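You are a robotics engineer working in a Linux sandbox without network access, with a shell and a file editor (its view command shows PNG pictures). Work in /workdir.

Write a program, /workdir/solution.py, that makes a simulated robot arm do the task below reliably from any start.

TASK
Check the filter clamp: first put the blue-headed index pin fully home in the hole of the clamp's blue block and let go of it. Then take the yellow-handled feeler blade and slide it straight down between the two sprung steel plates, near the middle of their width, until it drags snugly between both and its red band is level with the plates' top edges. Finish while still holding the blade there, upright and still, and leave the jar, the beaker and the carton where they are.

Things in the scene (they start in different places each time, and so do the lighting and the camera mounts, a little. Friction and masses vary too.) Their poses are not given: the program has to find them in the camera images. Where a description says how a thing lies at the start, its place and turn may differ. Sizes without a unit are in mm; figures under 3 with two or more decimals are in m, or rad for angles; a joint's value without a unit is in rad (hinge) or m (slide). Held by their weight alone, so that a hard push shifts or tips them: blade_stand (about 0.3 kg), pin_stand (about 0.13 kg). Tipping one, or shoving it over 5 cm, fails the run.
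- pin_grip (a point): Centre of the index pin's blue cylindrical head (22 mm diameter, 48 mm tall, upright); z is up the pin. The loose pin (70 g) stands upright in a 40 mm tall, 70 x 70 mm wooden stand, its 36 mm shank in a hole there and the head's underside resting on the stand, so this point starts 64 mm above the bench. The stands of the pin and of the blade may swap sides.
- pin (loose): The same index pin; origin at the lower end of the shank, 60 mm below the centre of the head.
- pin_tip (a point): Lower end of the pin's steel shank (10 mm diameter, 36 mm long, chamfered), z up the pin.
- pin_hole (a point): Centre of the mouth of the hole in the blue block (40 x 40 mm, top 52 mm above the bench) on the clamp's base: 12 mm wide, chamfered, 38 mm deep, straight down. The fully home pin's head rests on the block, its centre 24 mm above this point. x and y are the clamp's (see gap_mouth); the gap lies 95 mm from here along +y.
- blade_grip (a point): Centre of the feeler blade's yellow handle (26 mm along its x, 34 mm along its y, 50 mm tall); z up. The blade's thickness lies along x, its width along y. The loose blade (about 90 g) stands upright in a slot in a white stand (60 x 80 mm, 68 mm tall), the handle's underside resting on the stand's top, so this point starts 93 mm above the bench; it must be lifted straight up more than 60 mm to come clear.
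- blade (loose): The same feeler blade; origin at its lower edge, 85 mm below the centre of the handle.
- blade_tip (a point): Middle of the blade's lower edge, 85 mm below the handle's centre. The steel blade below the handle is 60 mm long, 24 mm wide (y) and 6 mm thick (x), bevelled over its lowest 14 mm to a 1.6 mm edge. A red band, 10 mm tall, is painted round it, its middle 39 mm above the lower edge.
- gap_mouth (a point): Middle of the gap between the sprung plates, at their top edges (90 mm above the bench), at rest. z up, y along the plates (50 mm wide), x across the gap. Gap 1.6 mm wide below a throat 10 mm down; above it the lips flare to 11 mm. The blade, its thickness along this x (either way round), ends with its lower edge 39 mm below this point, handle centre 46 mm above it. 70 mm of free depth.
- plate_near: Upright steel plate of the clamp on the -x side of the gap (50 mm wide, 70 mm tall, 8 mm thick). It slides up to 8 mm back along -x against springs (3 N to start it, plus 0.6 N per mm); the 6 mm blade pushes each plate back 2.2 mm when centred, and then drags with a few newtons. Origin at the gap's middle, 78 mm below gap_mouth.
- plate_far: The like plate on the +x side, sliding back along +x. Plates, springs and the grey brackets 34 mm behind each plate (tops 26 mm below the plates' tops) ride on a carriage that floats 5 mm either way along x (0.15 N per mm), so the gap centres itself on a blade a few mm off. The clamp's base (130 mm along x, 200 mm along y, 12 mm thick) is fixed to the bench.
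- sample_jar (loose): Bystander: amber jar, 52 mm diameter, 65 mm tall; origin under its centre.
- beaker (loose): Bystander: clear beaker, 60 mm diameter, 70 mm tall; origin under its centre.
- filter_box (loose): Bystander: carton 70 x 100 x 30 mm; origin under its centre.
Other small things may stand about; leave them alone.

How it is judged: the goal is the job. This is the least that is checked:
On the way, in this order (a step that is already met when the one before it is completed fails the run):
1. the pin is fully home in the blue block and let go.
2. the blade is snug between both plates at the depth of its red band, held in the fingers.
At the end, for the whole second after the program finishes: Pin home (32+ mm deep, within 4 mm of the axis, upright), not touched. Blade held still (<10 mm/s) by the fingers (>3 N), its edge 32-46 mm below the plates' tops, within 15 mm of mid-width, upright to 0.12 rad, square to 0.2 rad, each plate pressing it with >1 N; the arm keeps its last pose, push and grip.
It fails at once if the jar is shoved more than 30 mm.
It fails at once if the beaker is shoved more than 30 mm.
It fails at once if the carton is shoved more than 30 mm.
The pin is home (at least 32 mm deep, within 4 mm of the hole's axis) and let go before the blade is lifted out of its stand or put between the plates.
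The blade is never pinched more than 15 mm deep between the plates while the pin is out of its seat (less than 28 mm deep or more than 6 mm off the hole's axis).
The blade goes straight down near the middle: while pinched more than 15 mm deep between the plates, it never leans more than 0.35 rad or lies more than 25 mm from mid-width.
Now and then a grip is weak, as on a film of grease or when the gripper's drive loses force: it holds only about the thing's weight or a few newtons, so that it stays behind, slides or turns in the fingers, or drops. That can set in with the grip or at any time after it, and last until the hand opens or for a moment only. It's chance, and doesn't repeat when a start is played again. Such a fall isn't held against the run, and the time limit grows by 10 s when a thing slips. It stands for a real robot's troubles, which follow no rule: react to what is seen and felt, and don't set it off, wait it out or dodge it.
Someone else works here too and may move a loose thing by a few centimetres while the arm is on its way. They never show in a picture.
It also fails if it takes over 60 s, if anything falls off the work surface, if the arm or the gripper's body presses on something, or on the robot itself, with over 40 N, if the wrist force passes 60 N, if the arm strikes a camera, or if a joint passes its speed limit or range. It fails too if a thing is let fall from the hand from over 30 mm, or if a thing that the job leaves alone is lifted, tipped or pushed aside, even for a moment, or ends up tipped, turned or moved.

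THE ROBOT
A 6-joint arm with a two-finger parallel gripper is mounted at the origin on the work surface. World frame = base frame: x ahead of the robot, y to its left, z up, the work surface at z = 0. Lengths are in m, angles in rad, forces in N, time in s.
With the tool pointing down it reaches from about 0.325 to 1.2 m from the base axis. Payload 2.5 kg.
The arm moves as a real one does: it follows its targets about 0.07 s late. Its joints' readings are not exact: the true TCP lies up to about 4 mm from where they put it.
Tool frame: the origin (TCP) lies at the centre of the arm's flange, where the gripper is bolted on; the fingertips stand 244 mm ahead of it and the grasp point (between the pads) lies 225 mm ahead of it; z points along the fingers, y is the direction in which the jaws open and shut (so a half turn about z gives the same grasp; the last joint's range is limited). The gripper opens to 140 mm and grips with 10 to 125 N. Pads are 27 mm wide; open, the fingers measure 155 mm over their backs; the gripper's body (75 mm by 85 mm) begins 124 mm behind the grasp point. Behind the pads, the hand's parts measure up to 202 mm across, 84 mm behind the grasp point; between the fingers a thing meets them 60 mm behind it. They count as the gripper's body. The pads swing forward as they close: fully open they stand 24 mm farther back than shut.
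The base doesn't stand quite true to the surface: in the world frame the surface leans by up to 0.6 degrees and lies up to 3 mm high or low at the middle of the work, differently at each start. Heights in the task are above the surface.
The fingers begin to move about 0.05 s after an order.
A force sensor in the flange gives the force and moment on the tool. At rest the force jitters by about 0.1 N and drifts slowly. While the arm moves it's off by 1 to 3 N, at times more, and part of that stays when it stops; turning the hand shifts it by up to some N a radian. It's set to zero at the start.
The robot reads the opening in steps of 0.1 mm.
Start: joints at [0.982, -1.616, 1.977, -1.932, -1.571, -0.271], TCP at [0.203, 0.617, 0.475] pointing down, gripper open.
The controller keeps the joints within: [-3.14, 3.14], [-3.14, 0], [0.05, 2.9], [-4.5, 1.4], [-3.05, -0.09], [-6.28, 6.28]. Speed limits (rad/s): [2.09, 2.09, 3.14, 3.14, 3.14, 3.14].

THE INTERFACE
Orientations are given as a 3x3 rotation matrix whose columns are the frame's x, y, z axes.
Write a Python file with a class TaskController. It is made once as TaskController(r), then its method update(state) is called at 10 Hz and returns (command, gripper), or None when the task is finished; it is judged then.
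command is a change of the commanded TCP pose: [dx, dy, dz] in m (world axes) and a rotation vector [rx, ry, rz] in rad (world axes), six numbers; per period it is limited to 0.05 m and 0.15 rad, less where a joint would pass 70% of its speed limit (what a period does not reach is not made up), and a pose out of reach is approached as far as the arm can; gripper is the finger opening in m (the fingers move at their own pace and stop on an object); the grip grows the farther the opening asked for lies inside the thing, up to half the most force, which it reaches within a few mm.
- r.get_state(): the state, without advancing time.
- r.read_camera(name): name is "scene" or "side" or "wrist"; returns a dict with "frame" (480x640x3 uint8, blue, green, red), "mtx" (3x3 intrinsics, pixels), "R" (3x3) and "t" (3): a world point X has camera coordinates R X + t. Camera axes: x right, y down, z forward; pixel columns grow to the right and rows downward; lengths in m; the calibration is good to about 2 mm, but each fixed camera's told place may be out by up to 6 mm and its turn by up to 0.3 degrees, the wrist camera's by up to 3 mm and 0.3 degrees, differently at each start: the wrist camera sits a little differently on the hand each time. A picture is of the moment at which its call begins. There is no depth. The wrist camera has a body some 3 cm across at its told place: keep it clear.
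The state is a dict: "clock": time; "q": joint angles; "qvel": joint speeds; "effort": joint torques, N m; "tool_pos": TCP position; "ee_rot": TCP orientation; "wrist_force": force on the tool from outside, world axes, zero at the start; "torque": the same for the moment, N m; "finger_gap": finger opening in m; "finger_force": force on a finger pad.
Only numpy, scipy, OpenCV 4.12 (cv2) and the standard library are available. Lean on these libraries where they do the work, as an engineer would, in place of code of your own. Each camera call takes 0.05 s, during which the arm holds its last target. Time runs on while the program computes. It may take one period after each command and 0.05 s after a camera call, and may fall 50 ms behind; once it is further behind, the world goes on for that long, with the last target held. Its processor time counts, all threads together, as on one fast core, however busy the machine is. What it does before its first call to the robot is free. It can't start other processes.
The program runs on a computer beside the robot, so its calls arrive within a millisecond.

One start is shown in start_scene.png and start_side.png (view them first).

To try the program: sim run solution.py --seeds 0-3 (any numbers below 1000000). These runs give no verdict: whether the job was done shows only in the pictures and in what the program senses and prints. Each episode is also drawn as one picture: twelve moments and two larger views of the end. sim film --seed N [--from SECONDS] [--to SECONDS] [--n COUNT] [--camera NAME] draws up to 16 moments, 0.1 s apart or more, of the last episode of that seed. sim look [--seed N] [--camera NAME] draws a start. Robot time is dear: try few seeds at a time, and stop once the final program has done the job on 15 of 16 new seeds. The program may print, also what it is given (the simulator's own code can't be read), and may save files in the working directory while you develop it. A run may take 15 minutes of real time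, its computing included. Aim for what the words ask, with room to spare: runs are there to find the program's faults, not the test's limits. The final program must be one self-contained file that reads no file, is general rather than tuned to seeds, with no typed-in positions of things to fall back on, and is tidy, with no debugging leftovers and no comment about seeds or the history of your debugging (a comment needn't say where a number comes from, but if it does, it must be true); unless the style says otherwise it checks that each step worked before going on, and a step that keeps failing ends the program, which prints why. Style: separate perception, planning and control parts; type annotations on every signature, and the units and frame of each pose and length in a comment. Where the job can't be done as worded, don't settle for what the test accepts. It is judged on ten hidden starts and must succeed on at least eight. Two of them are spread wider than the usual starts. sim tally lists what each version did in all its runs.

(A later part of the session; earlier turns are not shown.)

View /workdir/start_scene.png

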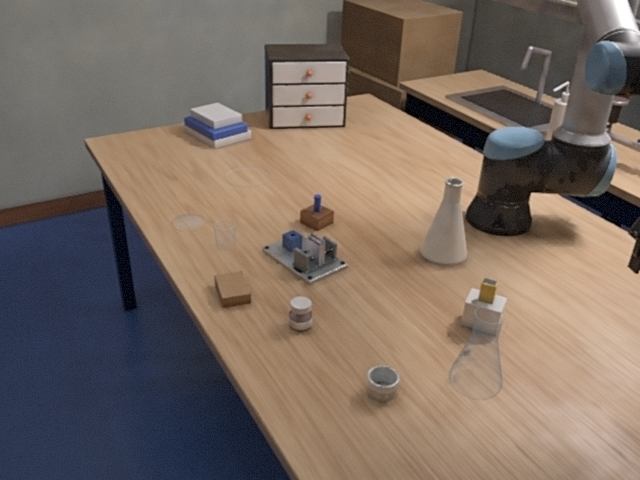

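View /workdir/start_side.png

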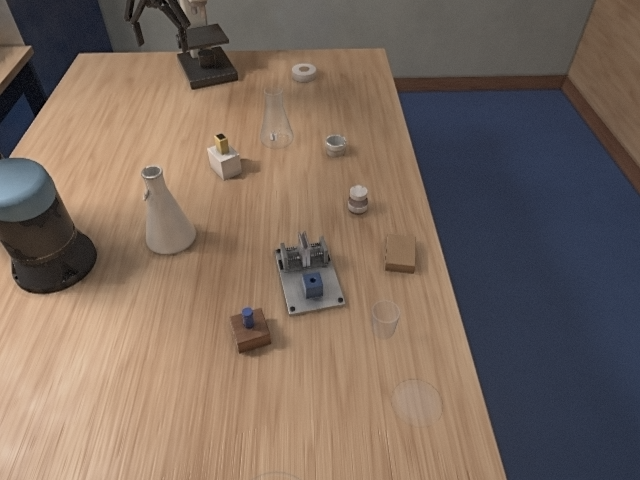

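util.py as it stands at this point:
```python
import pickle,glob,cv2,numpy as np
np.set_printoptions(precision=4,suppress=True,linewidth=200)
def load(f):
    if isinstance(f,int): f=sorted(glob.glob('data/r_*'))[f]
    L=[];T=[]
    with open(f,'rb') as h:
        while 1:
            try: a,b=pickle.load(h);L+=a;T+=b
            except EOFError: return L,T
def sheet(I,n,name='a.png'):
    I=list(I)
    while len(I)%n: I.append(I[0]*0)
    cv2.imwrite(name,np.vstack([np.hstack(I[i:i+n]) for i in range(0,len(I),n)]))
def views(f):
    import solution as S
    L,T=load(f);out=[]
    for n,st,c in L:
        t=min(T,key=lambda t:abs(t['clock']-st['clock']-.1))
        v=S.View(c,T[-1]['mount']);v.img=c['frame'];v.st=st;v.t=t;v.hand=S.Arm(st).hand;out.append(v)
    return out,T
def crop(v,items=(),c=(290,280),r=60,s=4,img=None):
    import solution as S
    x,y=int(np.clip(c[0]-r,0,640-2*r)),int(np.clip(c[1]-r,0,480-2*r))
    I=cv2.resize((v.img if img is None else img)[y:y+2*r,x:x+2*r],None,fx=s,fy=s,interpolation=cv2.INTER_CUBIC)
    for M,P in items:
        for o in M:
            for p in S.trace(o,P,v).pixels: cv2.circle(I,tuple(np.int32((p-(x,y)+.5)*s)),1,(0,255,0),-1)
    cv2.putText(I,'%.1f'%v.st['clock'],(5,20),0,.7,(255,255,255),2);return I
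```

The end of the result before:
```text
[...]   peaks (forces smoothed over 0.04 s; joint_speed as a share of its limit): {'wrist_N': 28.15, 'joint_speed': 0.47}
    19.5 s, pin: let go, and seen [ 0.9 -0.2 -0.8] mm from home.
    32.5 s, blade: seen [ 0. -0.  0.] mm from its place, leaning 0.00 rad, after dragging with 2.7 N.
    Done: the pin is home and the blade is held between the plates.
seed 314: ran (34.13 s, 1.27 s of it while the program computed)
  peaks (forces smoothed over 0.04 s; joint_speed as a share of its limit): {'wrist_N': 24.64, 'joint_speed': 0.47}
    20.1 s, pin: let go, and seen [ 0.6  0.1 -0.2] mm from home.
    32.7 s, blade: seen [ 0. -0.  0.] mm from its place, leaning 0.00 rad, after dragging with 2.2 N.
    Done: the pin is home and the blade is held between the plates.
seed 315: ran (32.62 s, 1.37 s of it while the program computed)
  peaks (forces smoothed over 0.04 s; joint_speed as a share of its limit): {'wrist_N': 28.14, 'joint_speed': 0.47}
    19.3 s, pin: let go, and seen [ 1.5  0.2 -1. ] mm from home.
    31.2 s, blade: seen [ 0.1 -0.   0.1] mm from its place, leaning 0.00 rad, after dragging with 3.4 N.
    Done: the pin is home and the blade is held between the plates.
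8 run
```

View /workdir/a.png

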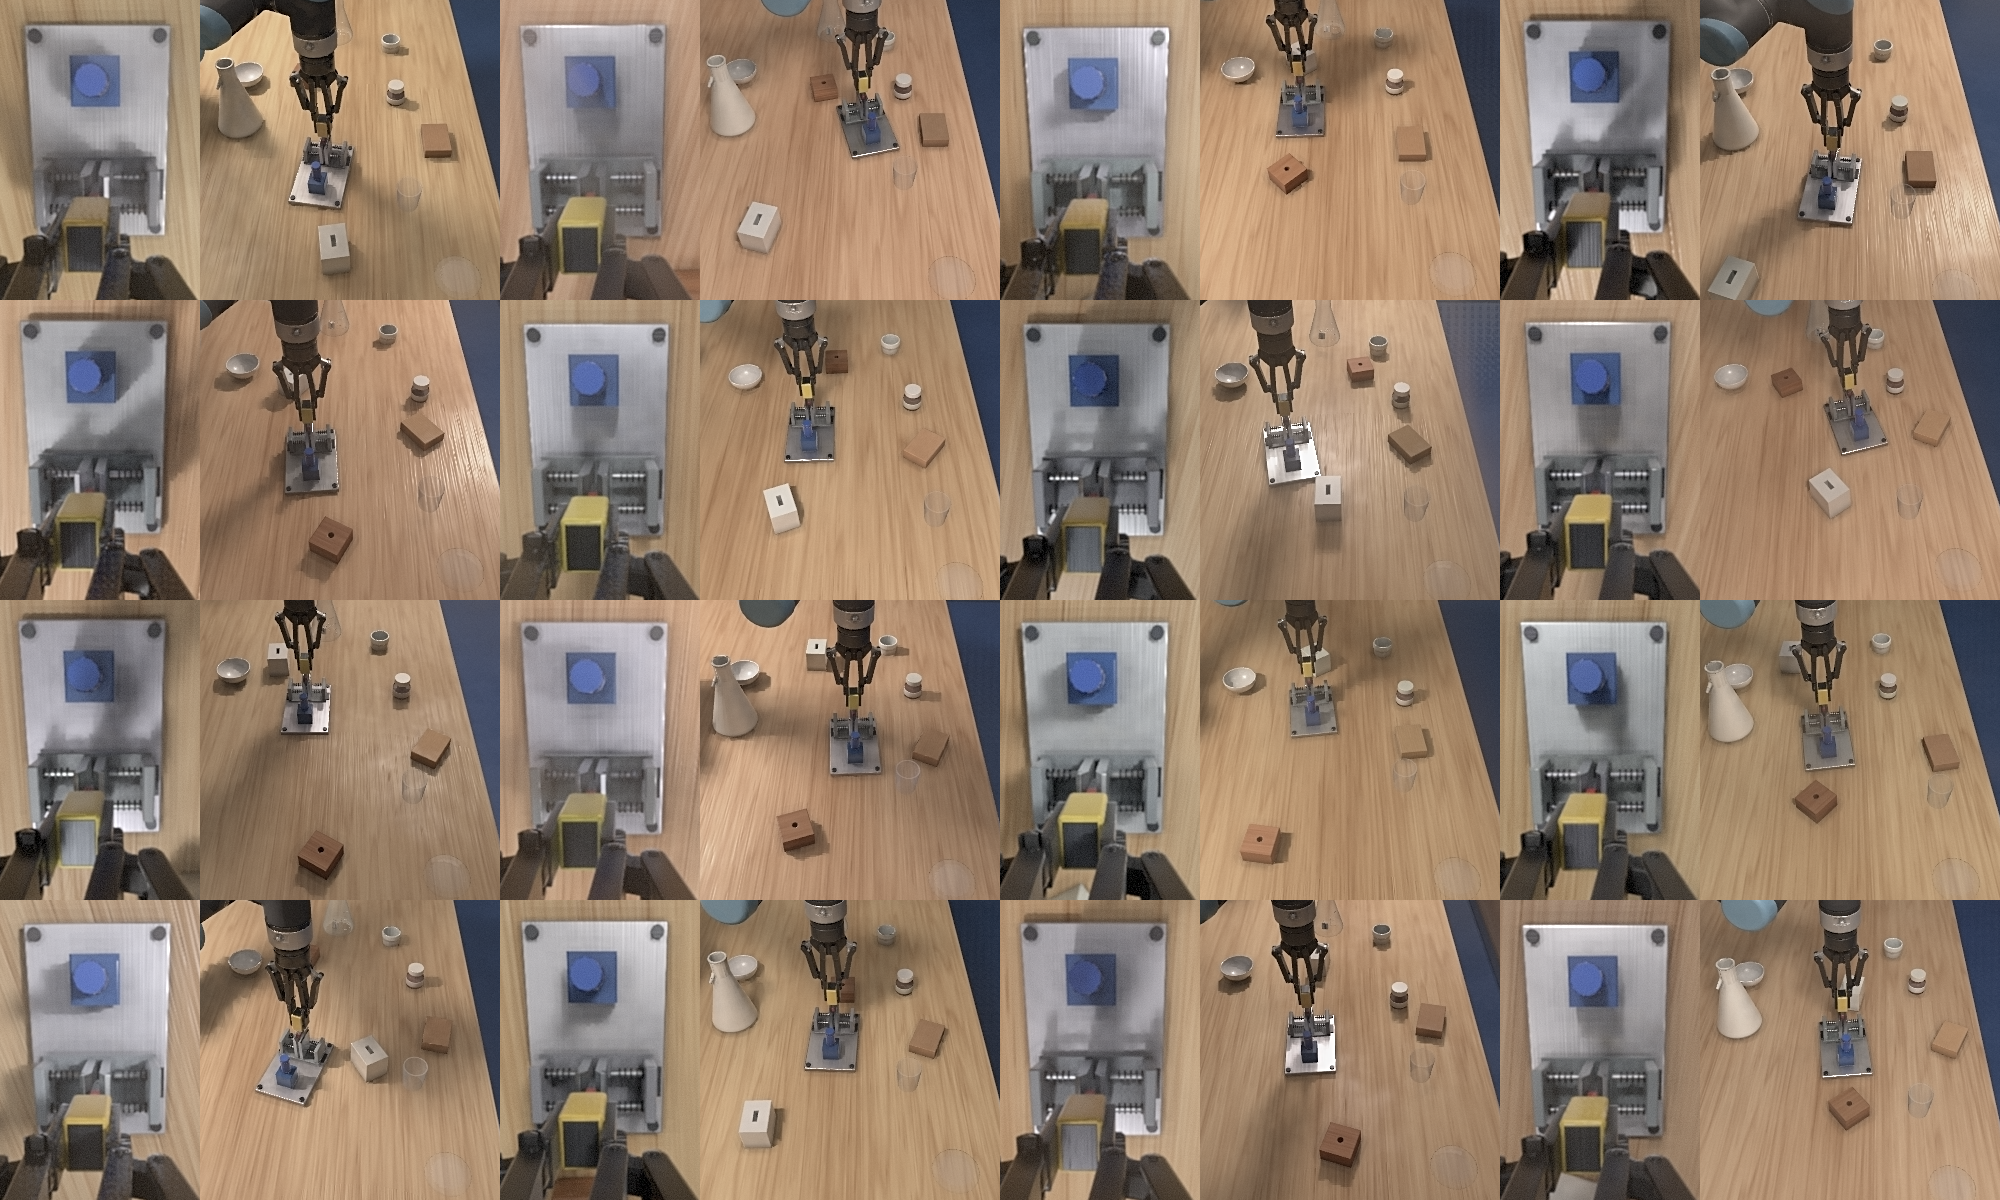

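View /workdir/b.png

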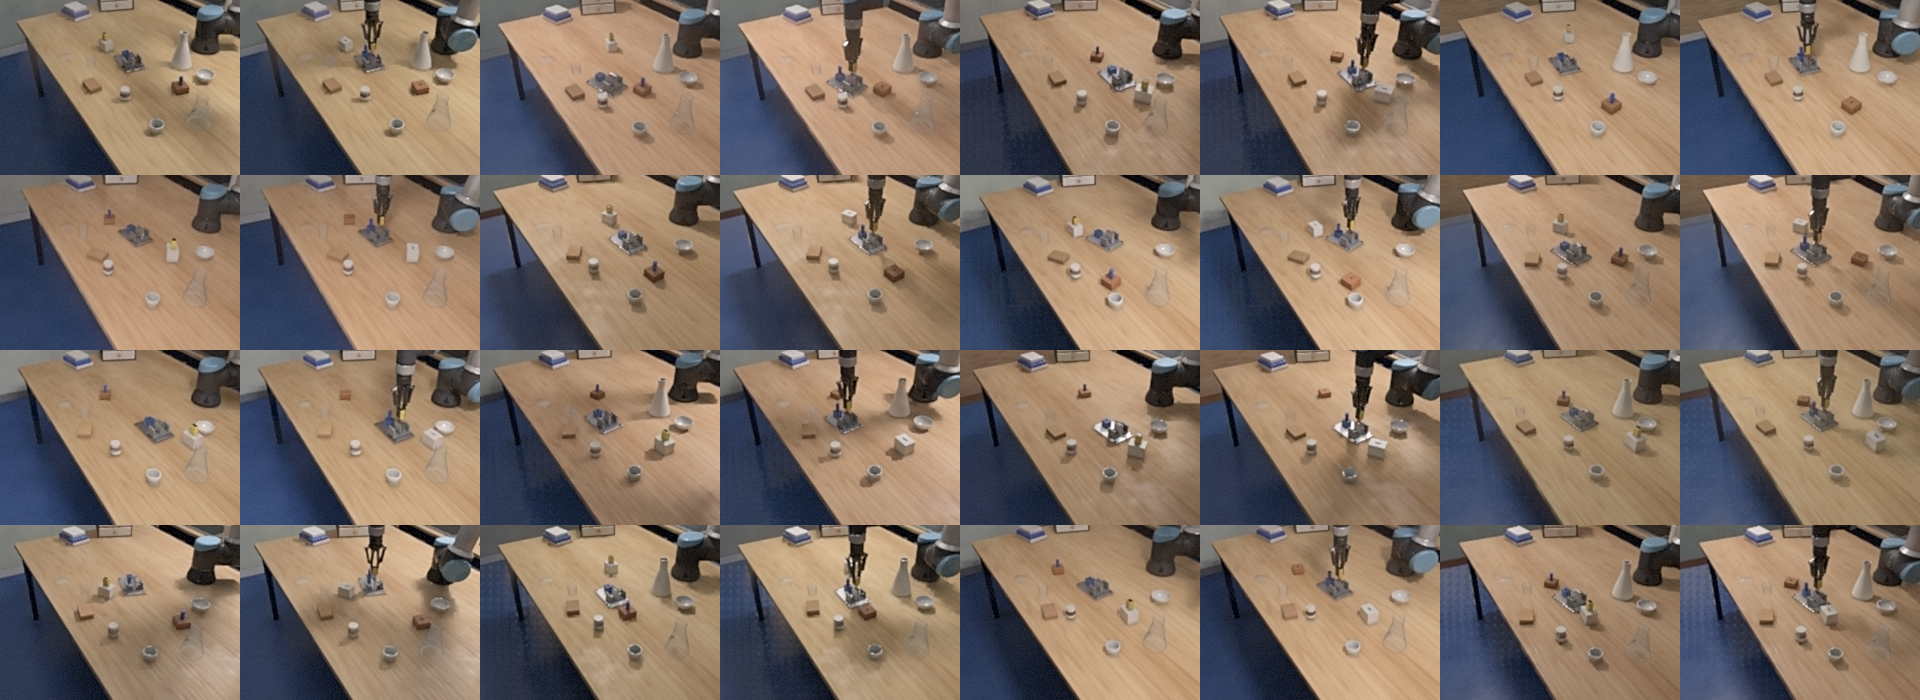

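```bash
cd /workdir; grep -n -i "seed\|debug\|open(\|pickle\|TODO" solution.py | grep -v "arm.open\|def open"; python3 - <<'E'
import ast
t=ast.parse(open('solution.py').read())
print('unannotated:',[f.name for f in ast.walk(t) if isinstance(f,ast.FunctionDef) and (f.returns is None or any(a.annotation is None and a.arg!='self' for a in f.args.args))])
E
wc -l solution.py; sim tally; mkdir -p scratch; mv t[0-9]*.py probe*.py part[12].py d*.py ed.py rec.py slide.py prev.py util.py a.png b.png data scratch/; ls
```

```text
unannotated: []
1102 solution.py
versions 1-7: 20 runs
version 8, dp.py: 1 runs, on seeds 3; peak wrist force 20 N, highest fall 101 mm, largest shift of a thing to be left alone 109 mm
version 9, db.py: 1 runs, on seeds 4; peak wrist force 20 N, highest fall 95 mm, largest shift of a thing to be left alone 0 mm
version 10, ds.py: 1 runs, on seeds 7; peak wrist force 8 N, highest fall 0 mm, largest shift of a thing to be left alone 0 mm
version 11, dp.py: 1 runs, on seeds 13; peak wrist force 14 N, highest fall 89 mm, largest shift of a thing to be left alone 0 mm
version 12, db.py: 1 runs, on seeds 6; peak wrist force 23 N, highest fall 82 mm, largest shift of a thing to be left alone 0 mm
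version 13, dp.py: 1 runs, on seeds 6; peak wrist force 10 N, highest fall 78 mm, largest shift of a thing to be left alone 0 mm
version 14, d2.py: 1 runs, on seeds 11; peak wrist force 18 N, highest fall 16 mm, largest shift of a thing to be left alone 0 mm
version 15, dp.py: 1 runs, on seeds 8; peak wrist force 11 N, highest fall 103 mm, largest shift of a thing to be left alone 2 mm
version 16, solution.py: 8 runs, on seeds 100-107; peak wrist force 20 N, highest fall 0 mm, largest shift of a thing to be left alone 0 mm
version 17, solution.py: 8 runs, on seeds 200-207; peak wrist force 27 N, highest fall 0 mm, largest shift of a thing to be left alone 1 mm
version 18, dev.py: 2 runs, on seeds 201,206; peak wrist force 12 N, highest fall 0 mm, largest shift of a thing to be left alone 0 mm
version 19, solution.py as it stands: 16 runs, on seeds 300-315; peak wrist force 28 N, highest fall 0 mm, largest shift of a thing to be left alone 20 mm
pics
scratch
solution.py
start_scene.png
start_side.png
```

```bash
cd /workdir; python3 - <<'E'
import cv2,glob,numpy as np,subprocess
O=[]
for s in range(300,316):
    e=cv2.imread(sorted(glob.glob(f'pics/film_*_{s}.png'))[-1])[675:1125,600:1200]
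    p=subprocess.run(f'sim look --seed {s} --camera side',shell=True,capture_output=True,text=True).stdout.split()[-1]
    a=cv2.resize(cv2.imread(p),(600,450),interpolation=cv2.INTER_AREA)
    g=[cv2.cvtColor(x,cv2.COLOR_BGR2GRAY).astype('f4') for x in(a,e)]
    g=[cv2.GaussianBlur(x,(0,0),.8)-cv2.GaussianBlur(x,(0,0),6) for x in g]
    o=np.uint8(np.clip(np.dstack([g[0],g[0],g[1]])*4+128,0,255))[40:420,60:500].copy();cv2.putText(o,str(s),(5,370),0,1,(0,0,0),2);O.append(o)
cv2.imwrite('scratch/a.png',np.vstack([np.hstack(O[i:i+4]) for i in range(0,16,4)]))
E
```

View /workdir/scratch/a.png

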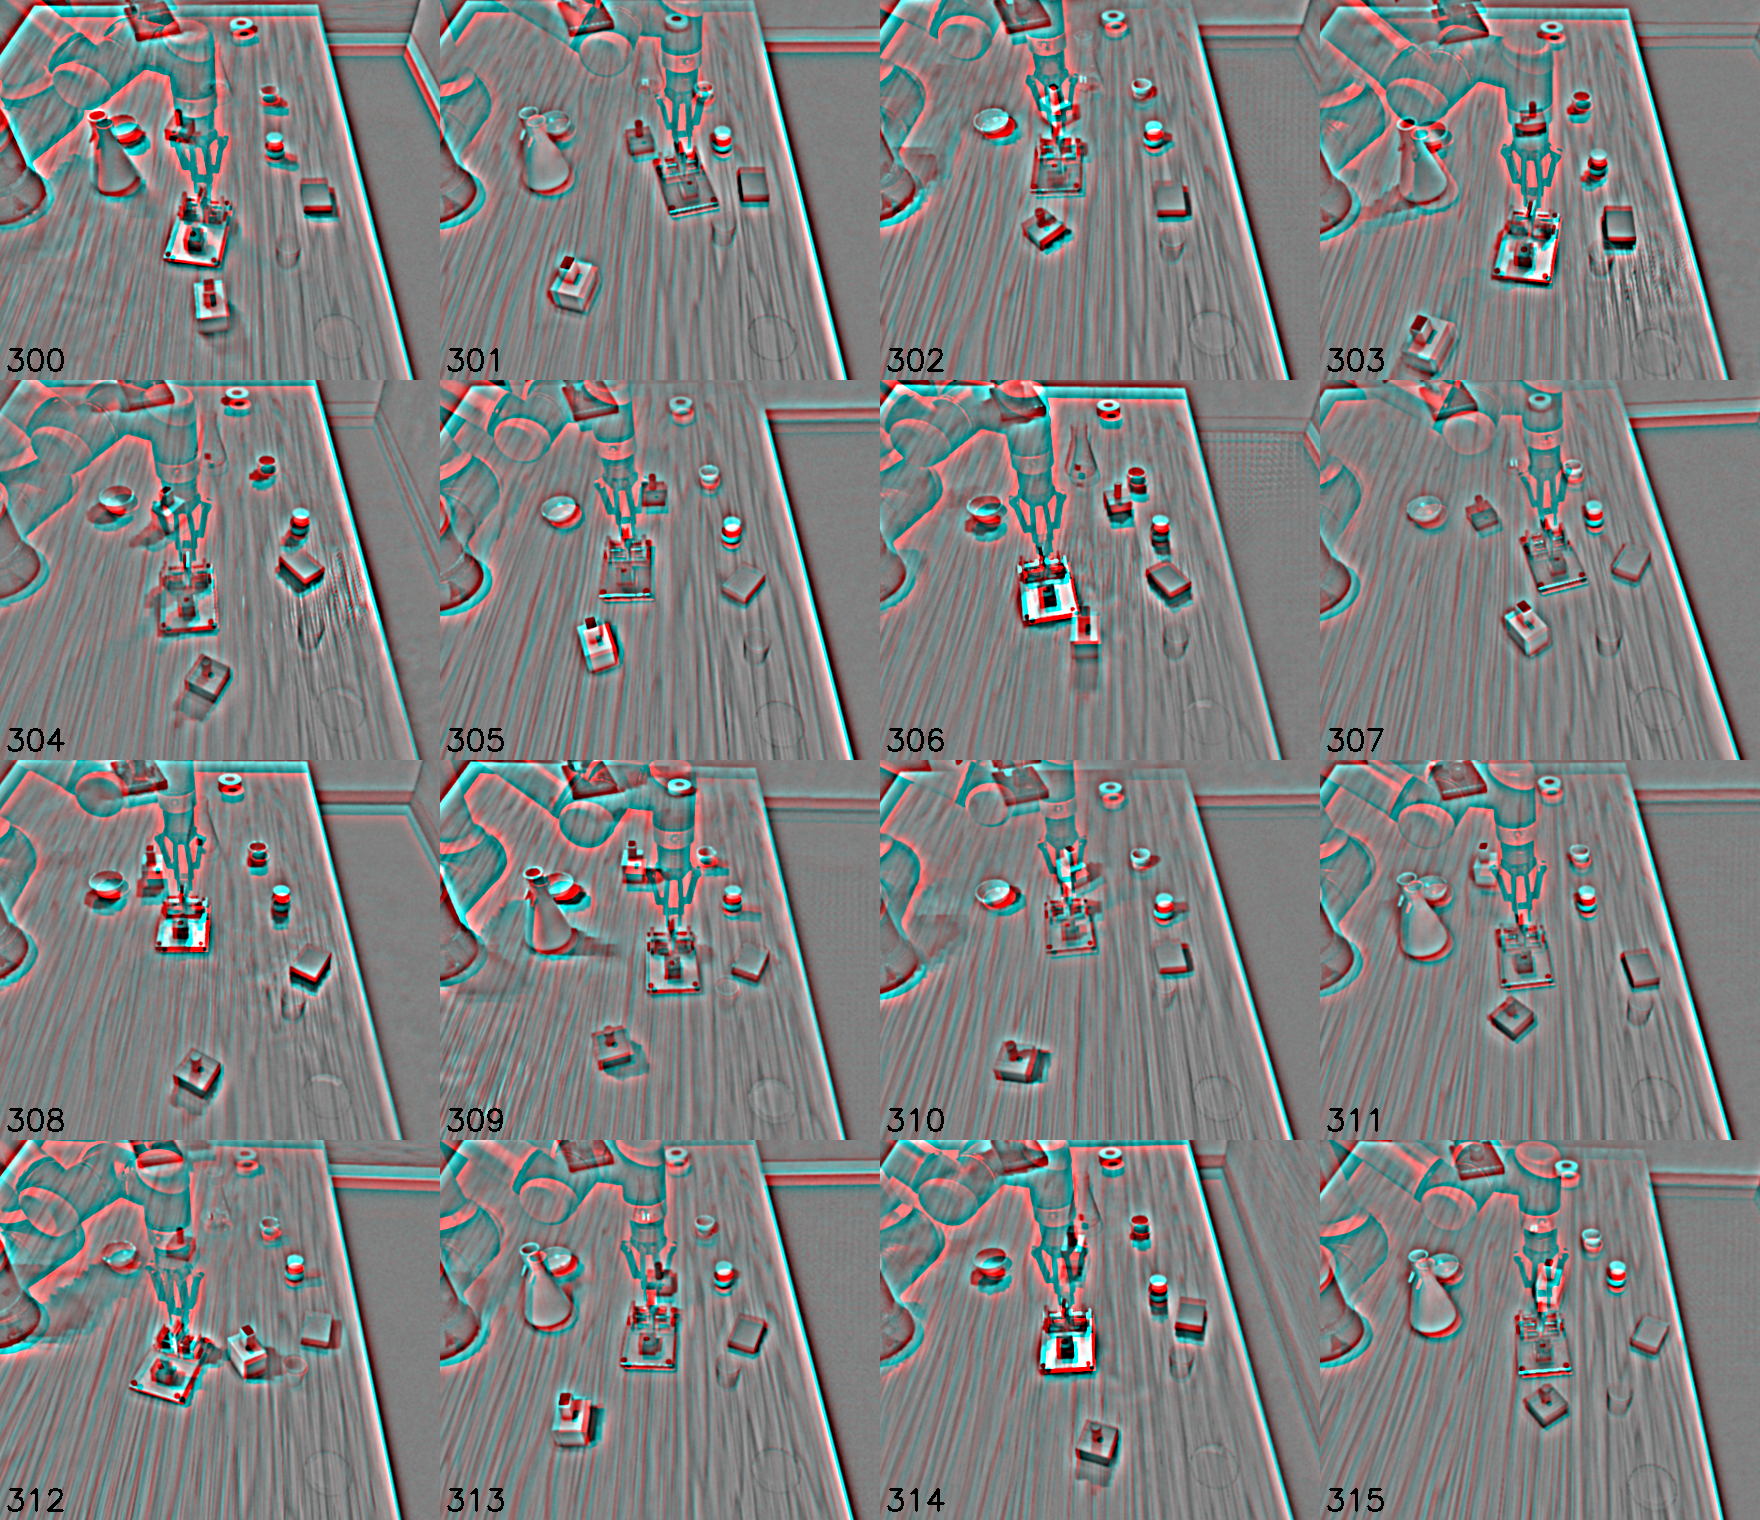

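```bash
cd /workdir; for c in scene side; do for s in $(seq 300 315); do p=$(sim film --seed $s --n 2 --camera $c | grep -o '/workdir/pics/[^ ]*png'); cp $p scratch/f_${c}_$s.png; done; done; python3 -c "
import cv2;print(cv2.imread('scratch/f_side_300.png').shape)"
```

View /workdir/scratch/f_scene_300.png

```text
(450, 1200, 3)
```

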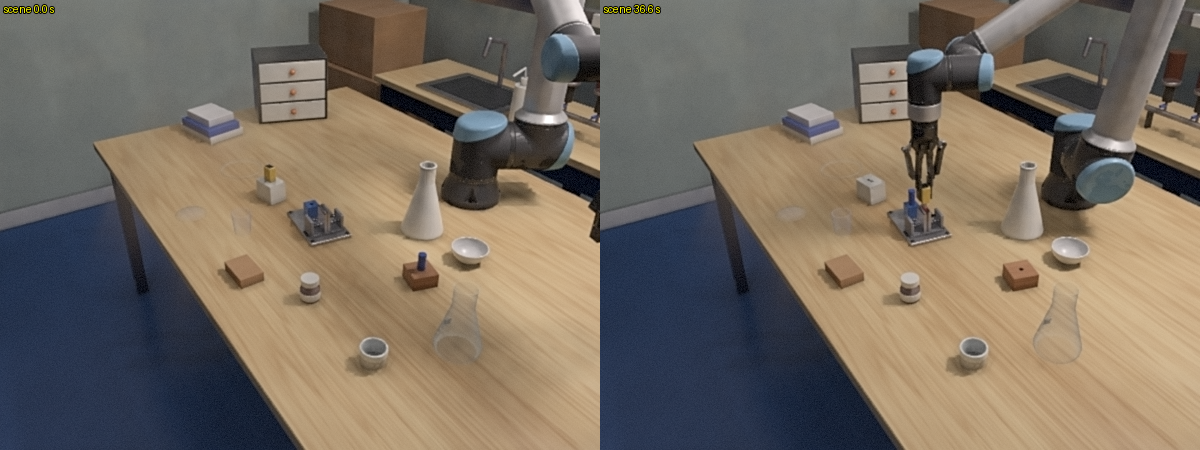

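```bash
cd /workdir; python3 - <<'E'
import cv2,numpy as np
O=[]
for s in range(300,316):
    f=cv2.imread(f'scratch/f_scene_{s}.png')
    g=[cv2.cvtColor(x,cv2.COLOR_BGR2GRAY).astype('f4') for x in(f[:,:600],f[:,600:])]
    g=[cv2.GaussianBlur(x,(0,0),.7)-cv2.GaussianBlur(x,(0,0),5) for x in g]
    o=cv2.resize(np.uint8(np.clip(np.dstack([g[0],g[0],g[1]])*5+128,0,255))[140:410,150:540],None,fx=1.25,fy=1.25);cv2.putText(o,str(s),(5,325),0,1,(0,0,0),2);O.append(o)
cv2.imwrite('scratch/a.png',np.vstack([np.hstack(O[i:i+4]) for i in range(0,16,4)]))
E
```

View /workdir/scratch/a.png

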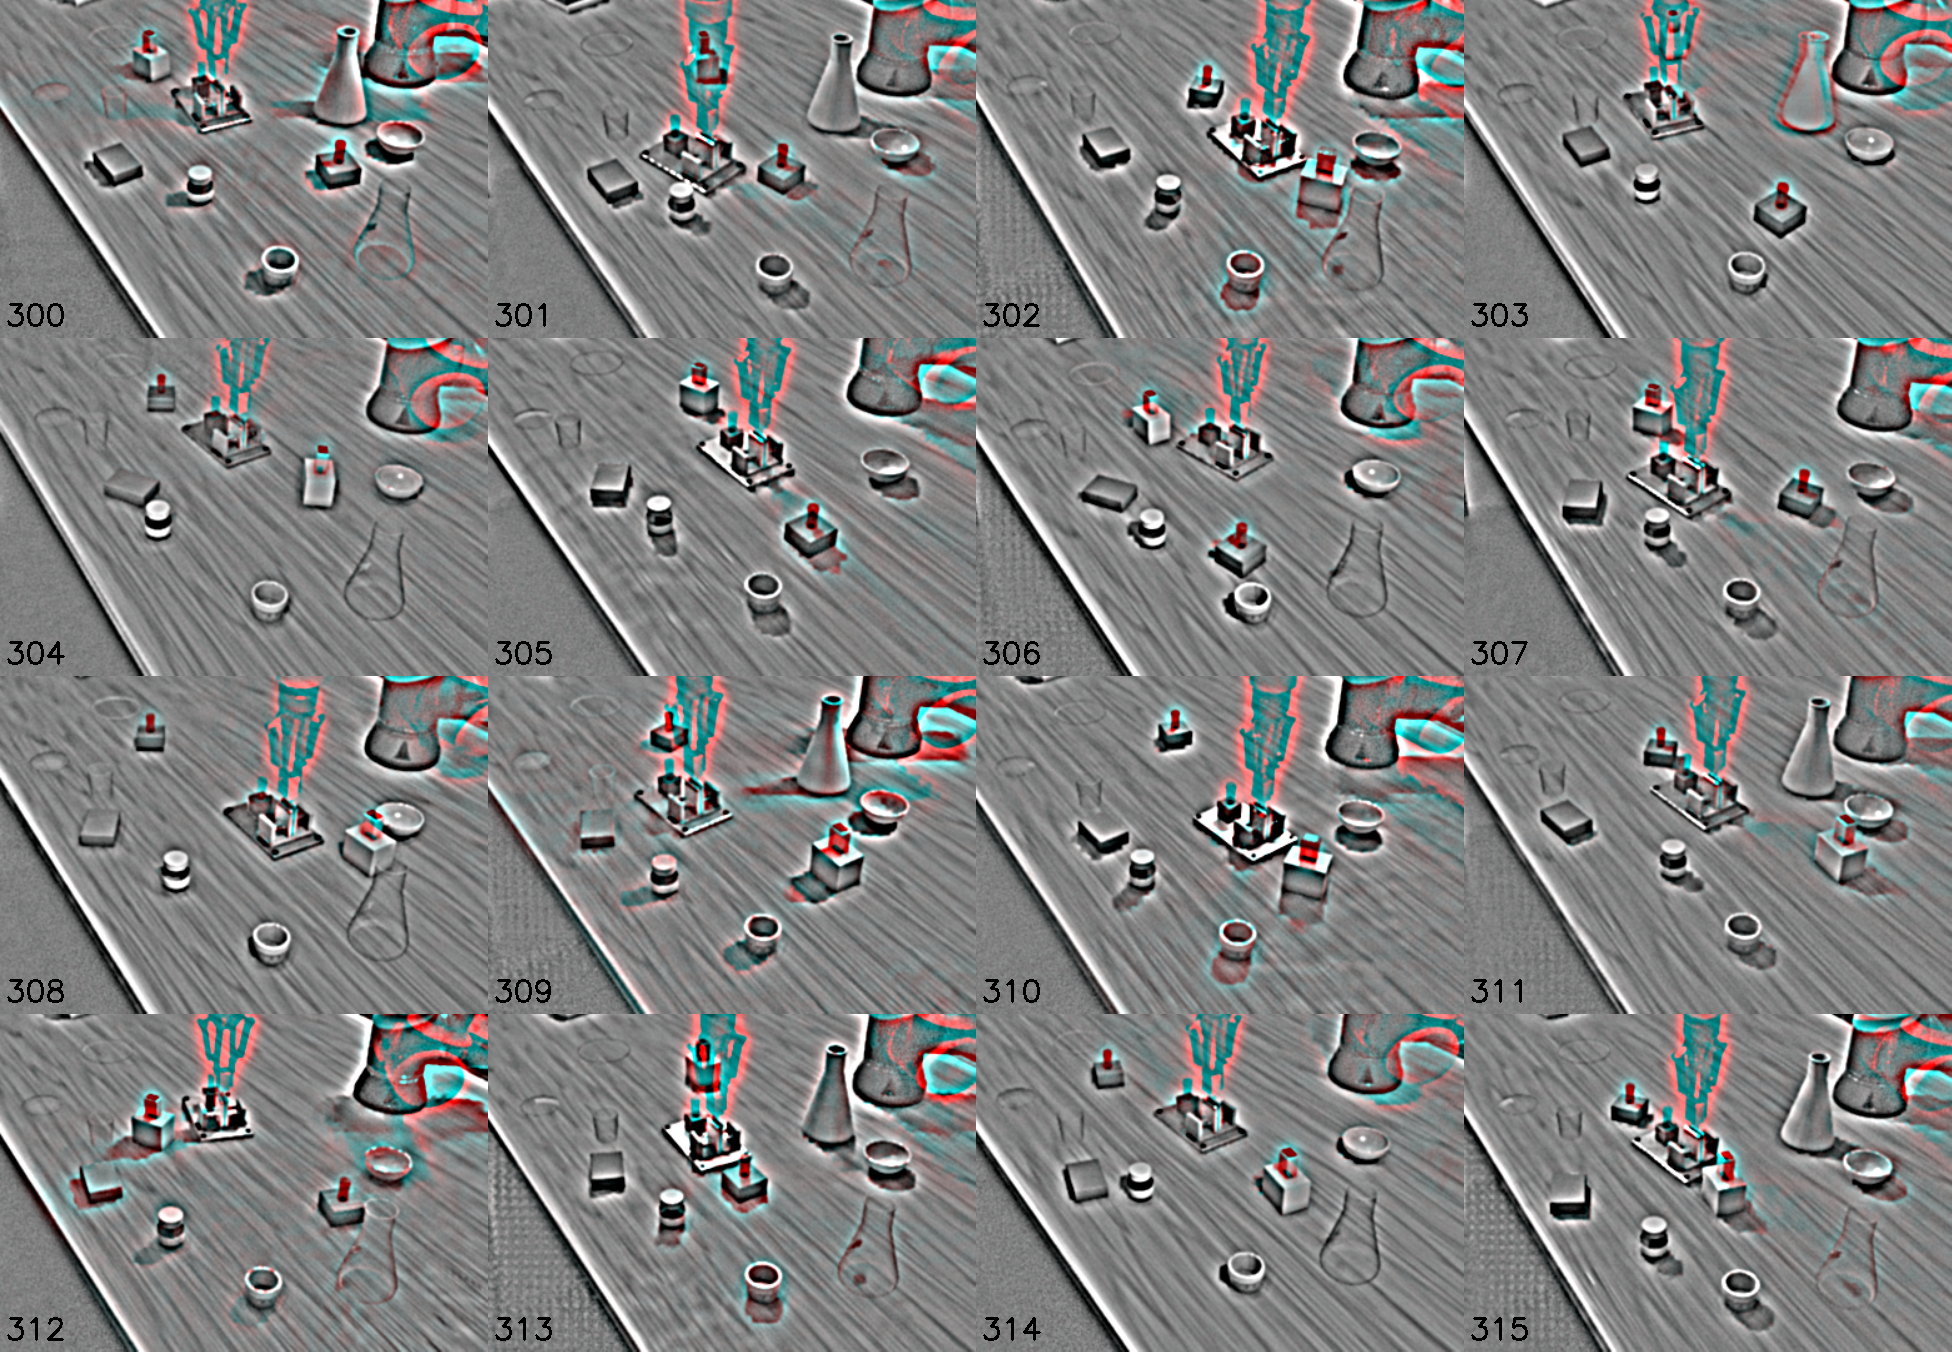

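```bash
cd /workdir; python3 - <<'E'
import cv2,numpy as np
O=[]
for s in range(300,316):
    f=cv2.imread(f'scratch/f_side_{s}.png')
    g=[cv2.cvtColor(x,cv2.COLOR_BGR2GRAY).astype('f4') for x in(f[:,:600],f[:,600:])]
    g=[cv2.GaussianBlur(x,(0,0),.7)-cv2.GaussianBlur(x,(0,0),5) for x in g]
    o=np.uint8(np.clip(np.dstack([g[0],g[0],g[1]])*5+128,0,255))[20:450,60:500].copy();cv2.putText(o,str(s),(5,420),0,1,(0,0,0),2);O.append(o)
cv2.imwrite('scratch/a.png',np.vstack([np.hstack(O[i:i+4]) for i in range(0,16,4)]))
E
cp $(sim film --seed 312 --from 7 --to 14.5 --n 16 --camera scene | grep -o '/workdir/pics/[^ ]*png') scratch/b.png
```

View /workdir/scratch/a.png

View /workdir/scratch/b.png

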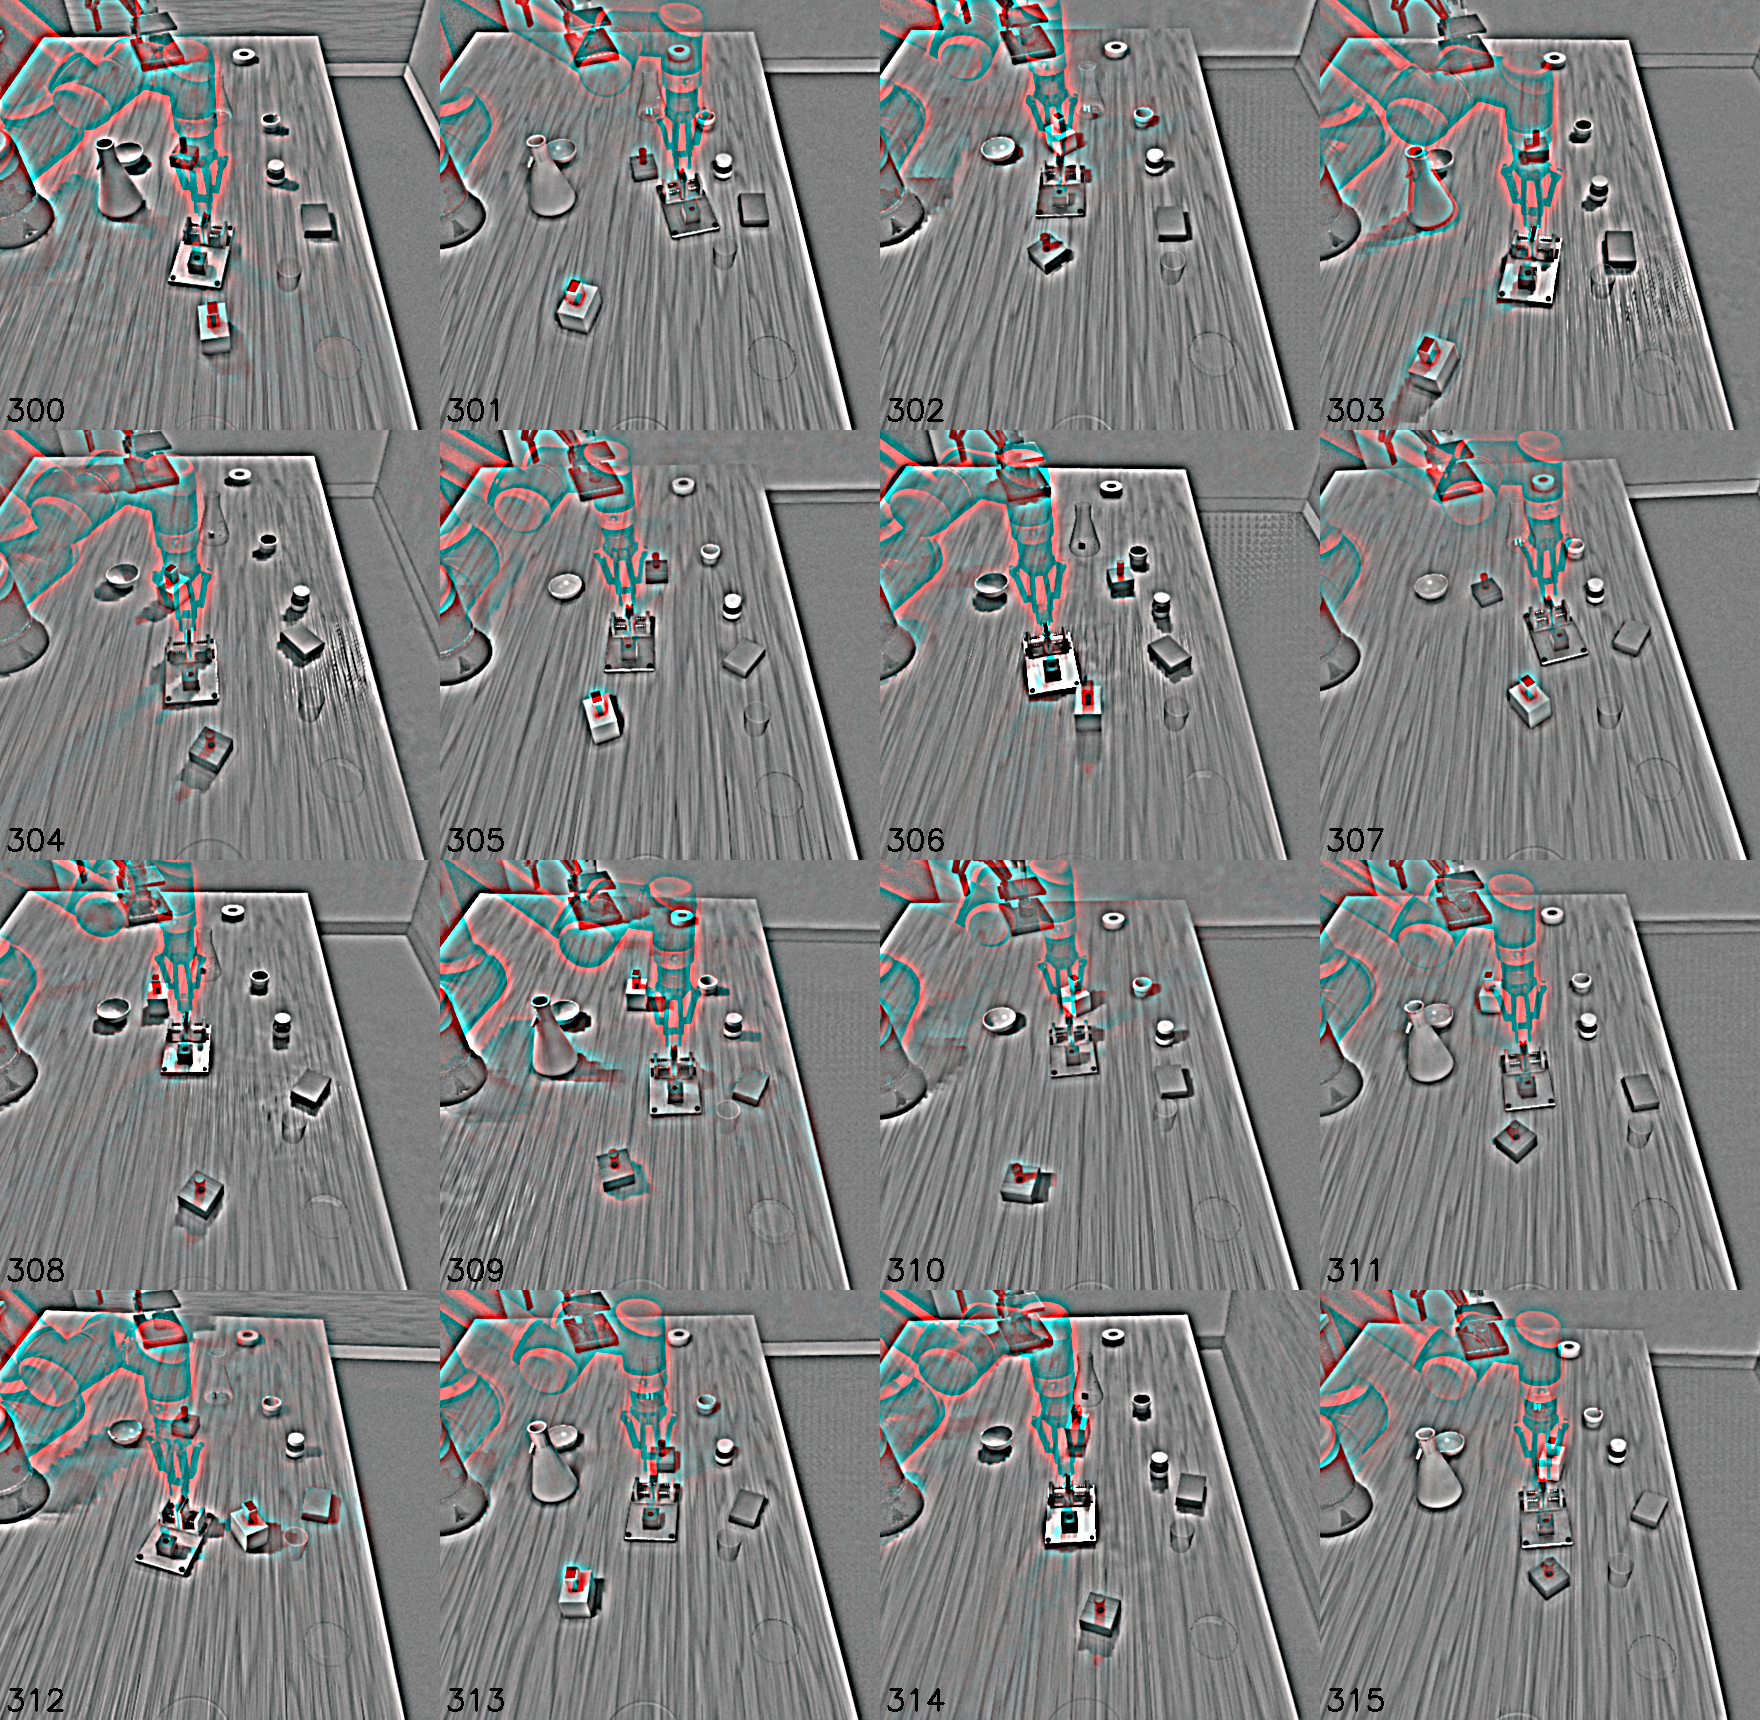

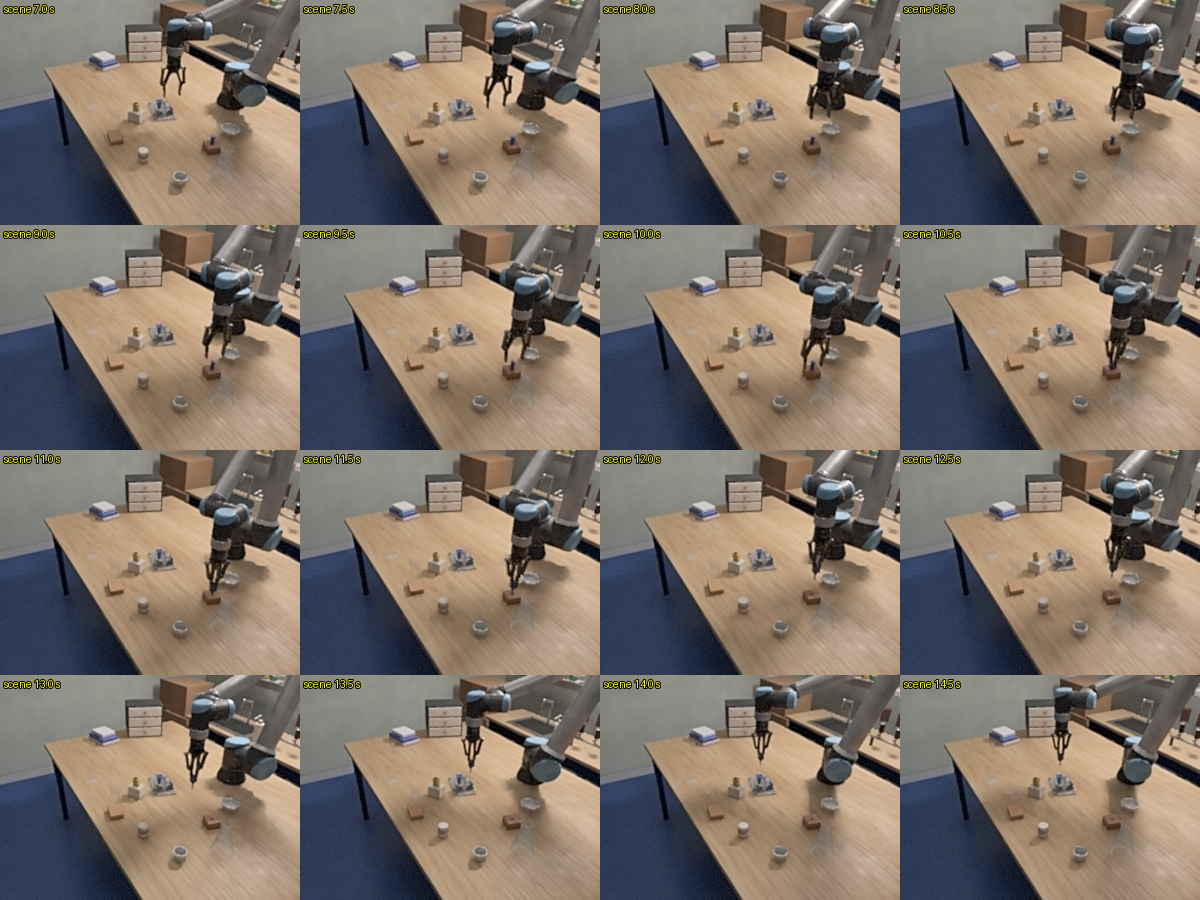

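```bash
cd /workdir; cp $(sim film --seed 303 --from 21.3 --to 28.8 --n 16 --camera side | grep -o '/workdir/pics/[^ ]*png') scratch/b.png; cp $(sim film --seed 303 --from 22.3 --to 25.3 --n 4 --camera scene | grep -o '/workdir/pics/[^ ]*png') scratch/a.png; cd scratch; PYTHONPATH=.. python3 - <<'E'
from util import *
for f in sorted(glob.glob('data/r_*')):
    L,T=load(f);q=np.array([t['q'] for t in T]);i=q[:,0].argmin();print(f[-10:],q[i].round(2),T[i]['tool_pos'].round(2),round(T[i]['clock'],1))
E
```

View /workdir/scratch/b.png

View /workdir/scratch/a.png

```text
Traceback (most recent call last):
  File "<stdin>", line 1, in <module>
  File "/workdir/scratch/util.py", line 1, in <module>
    import pickle,glob,cv2,numpy as np
ModuleNotFoundError: No module named 'cv2'
```

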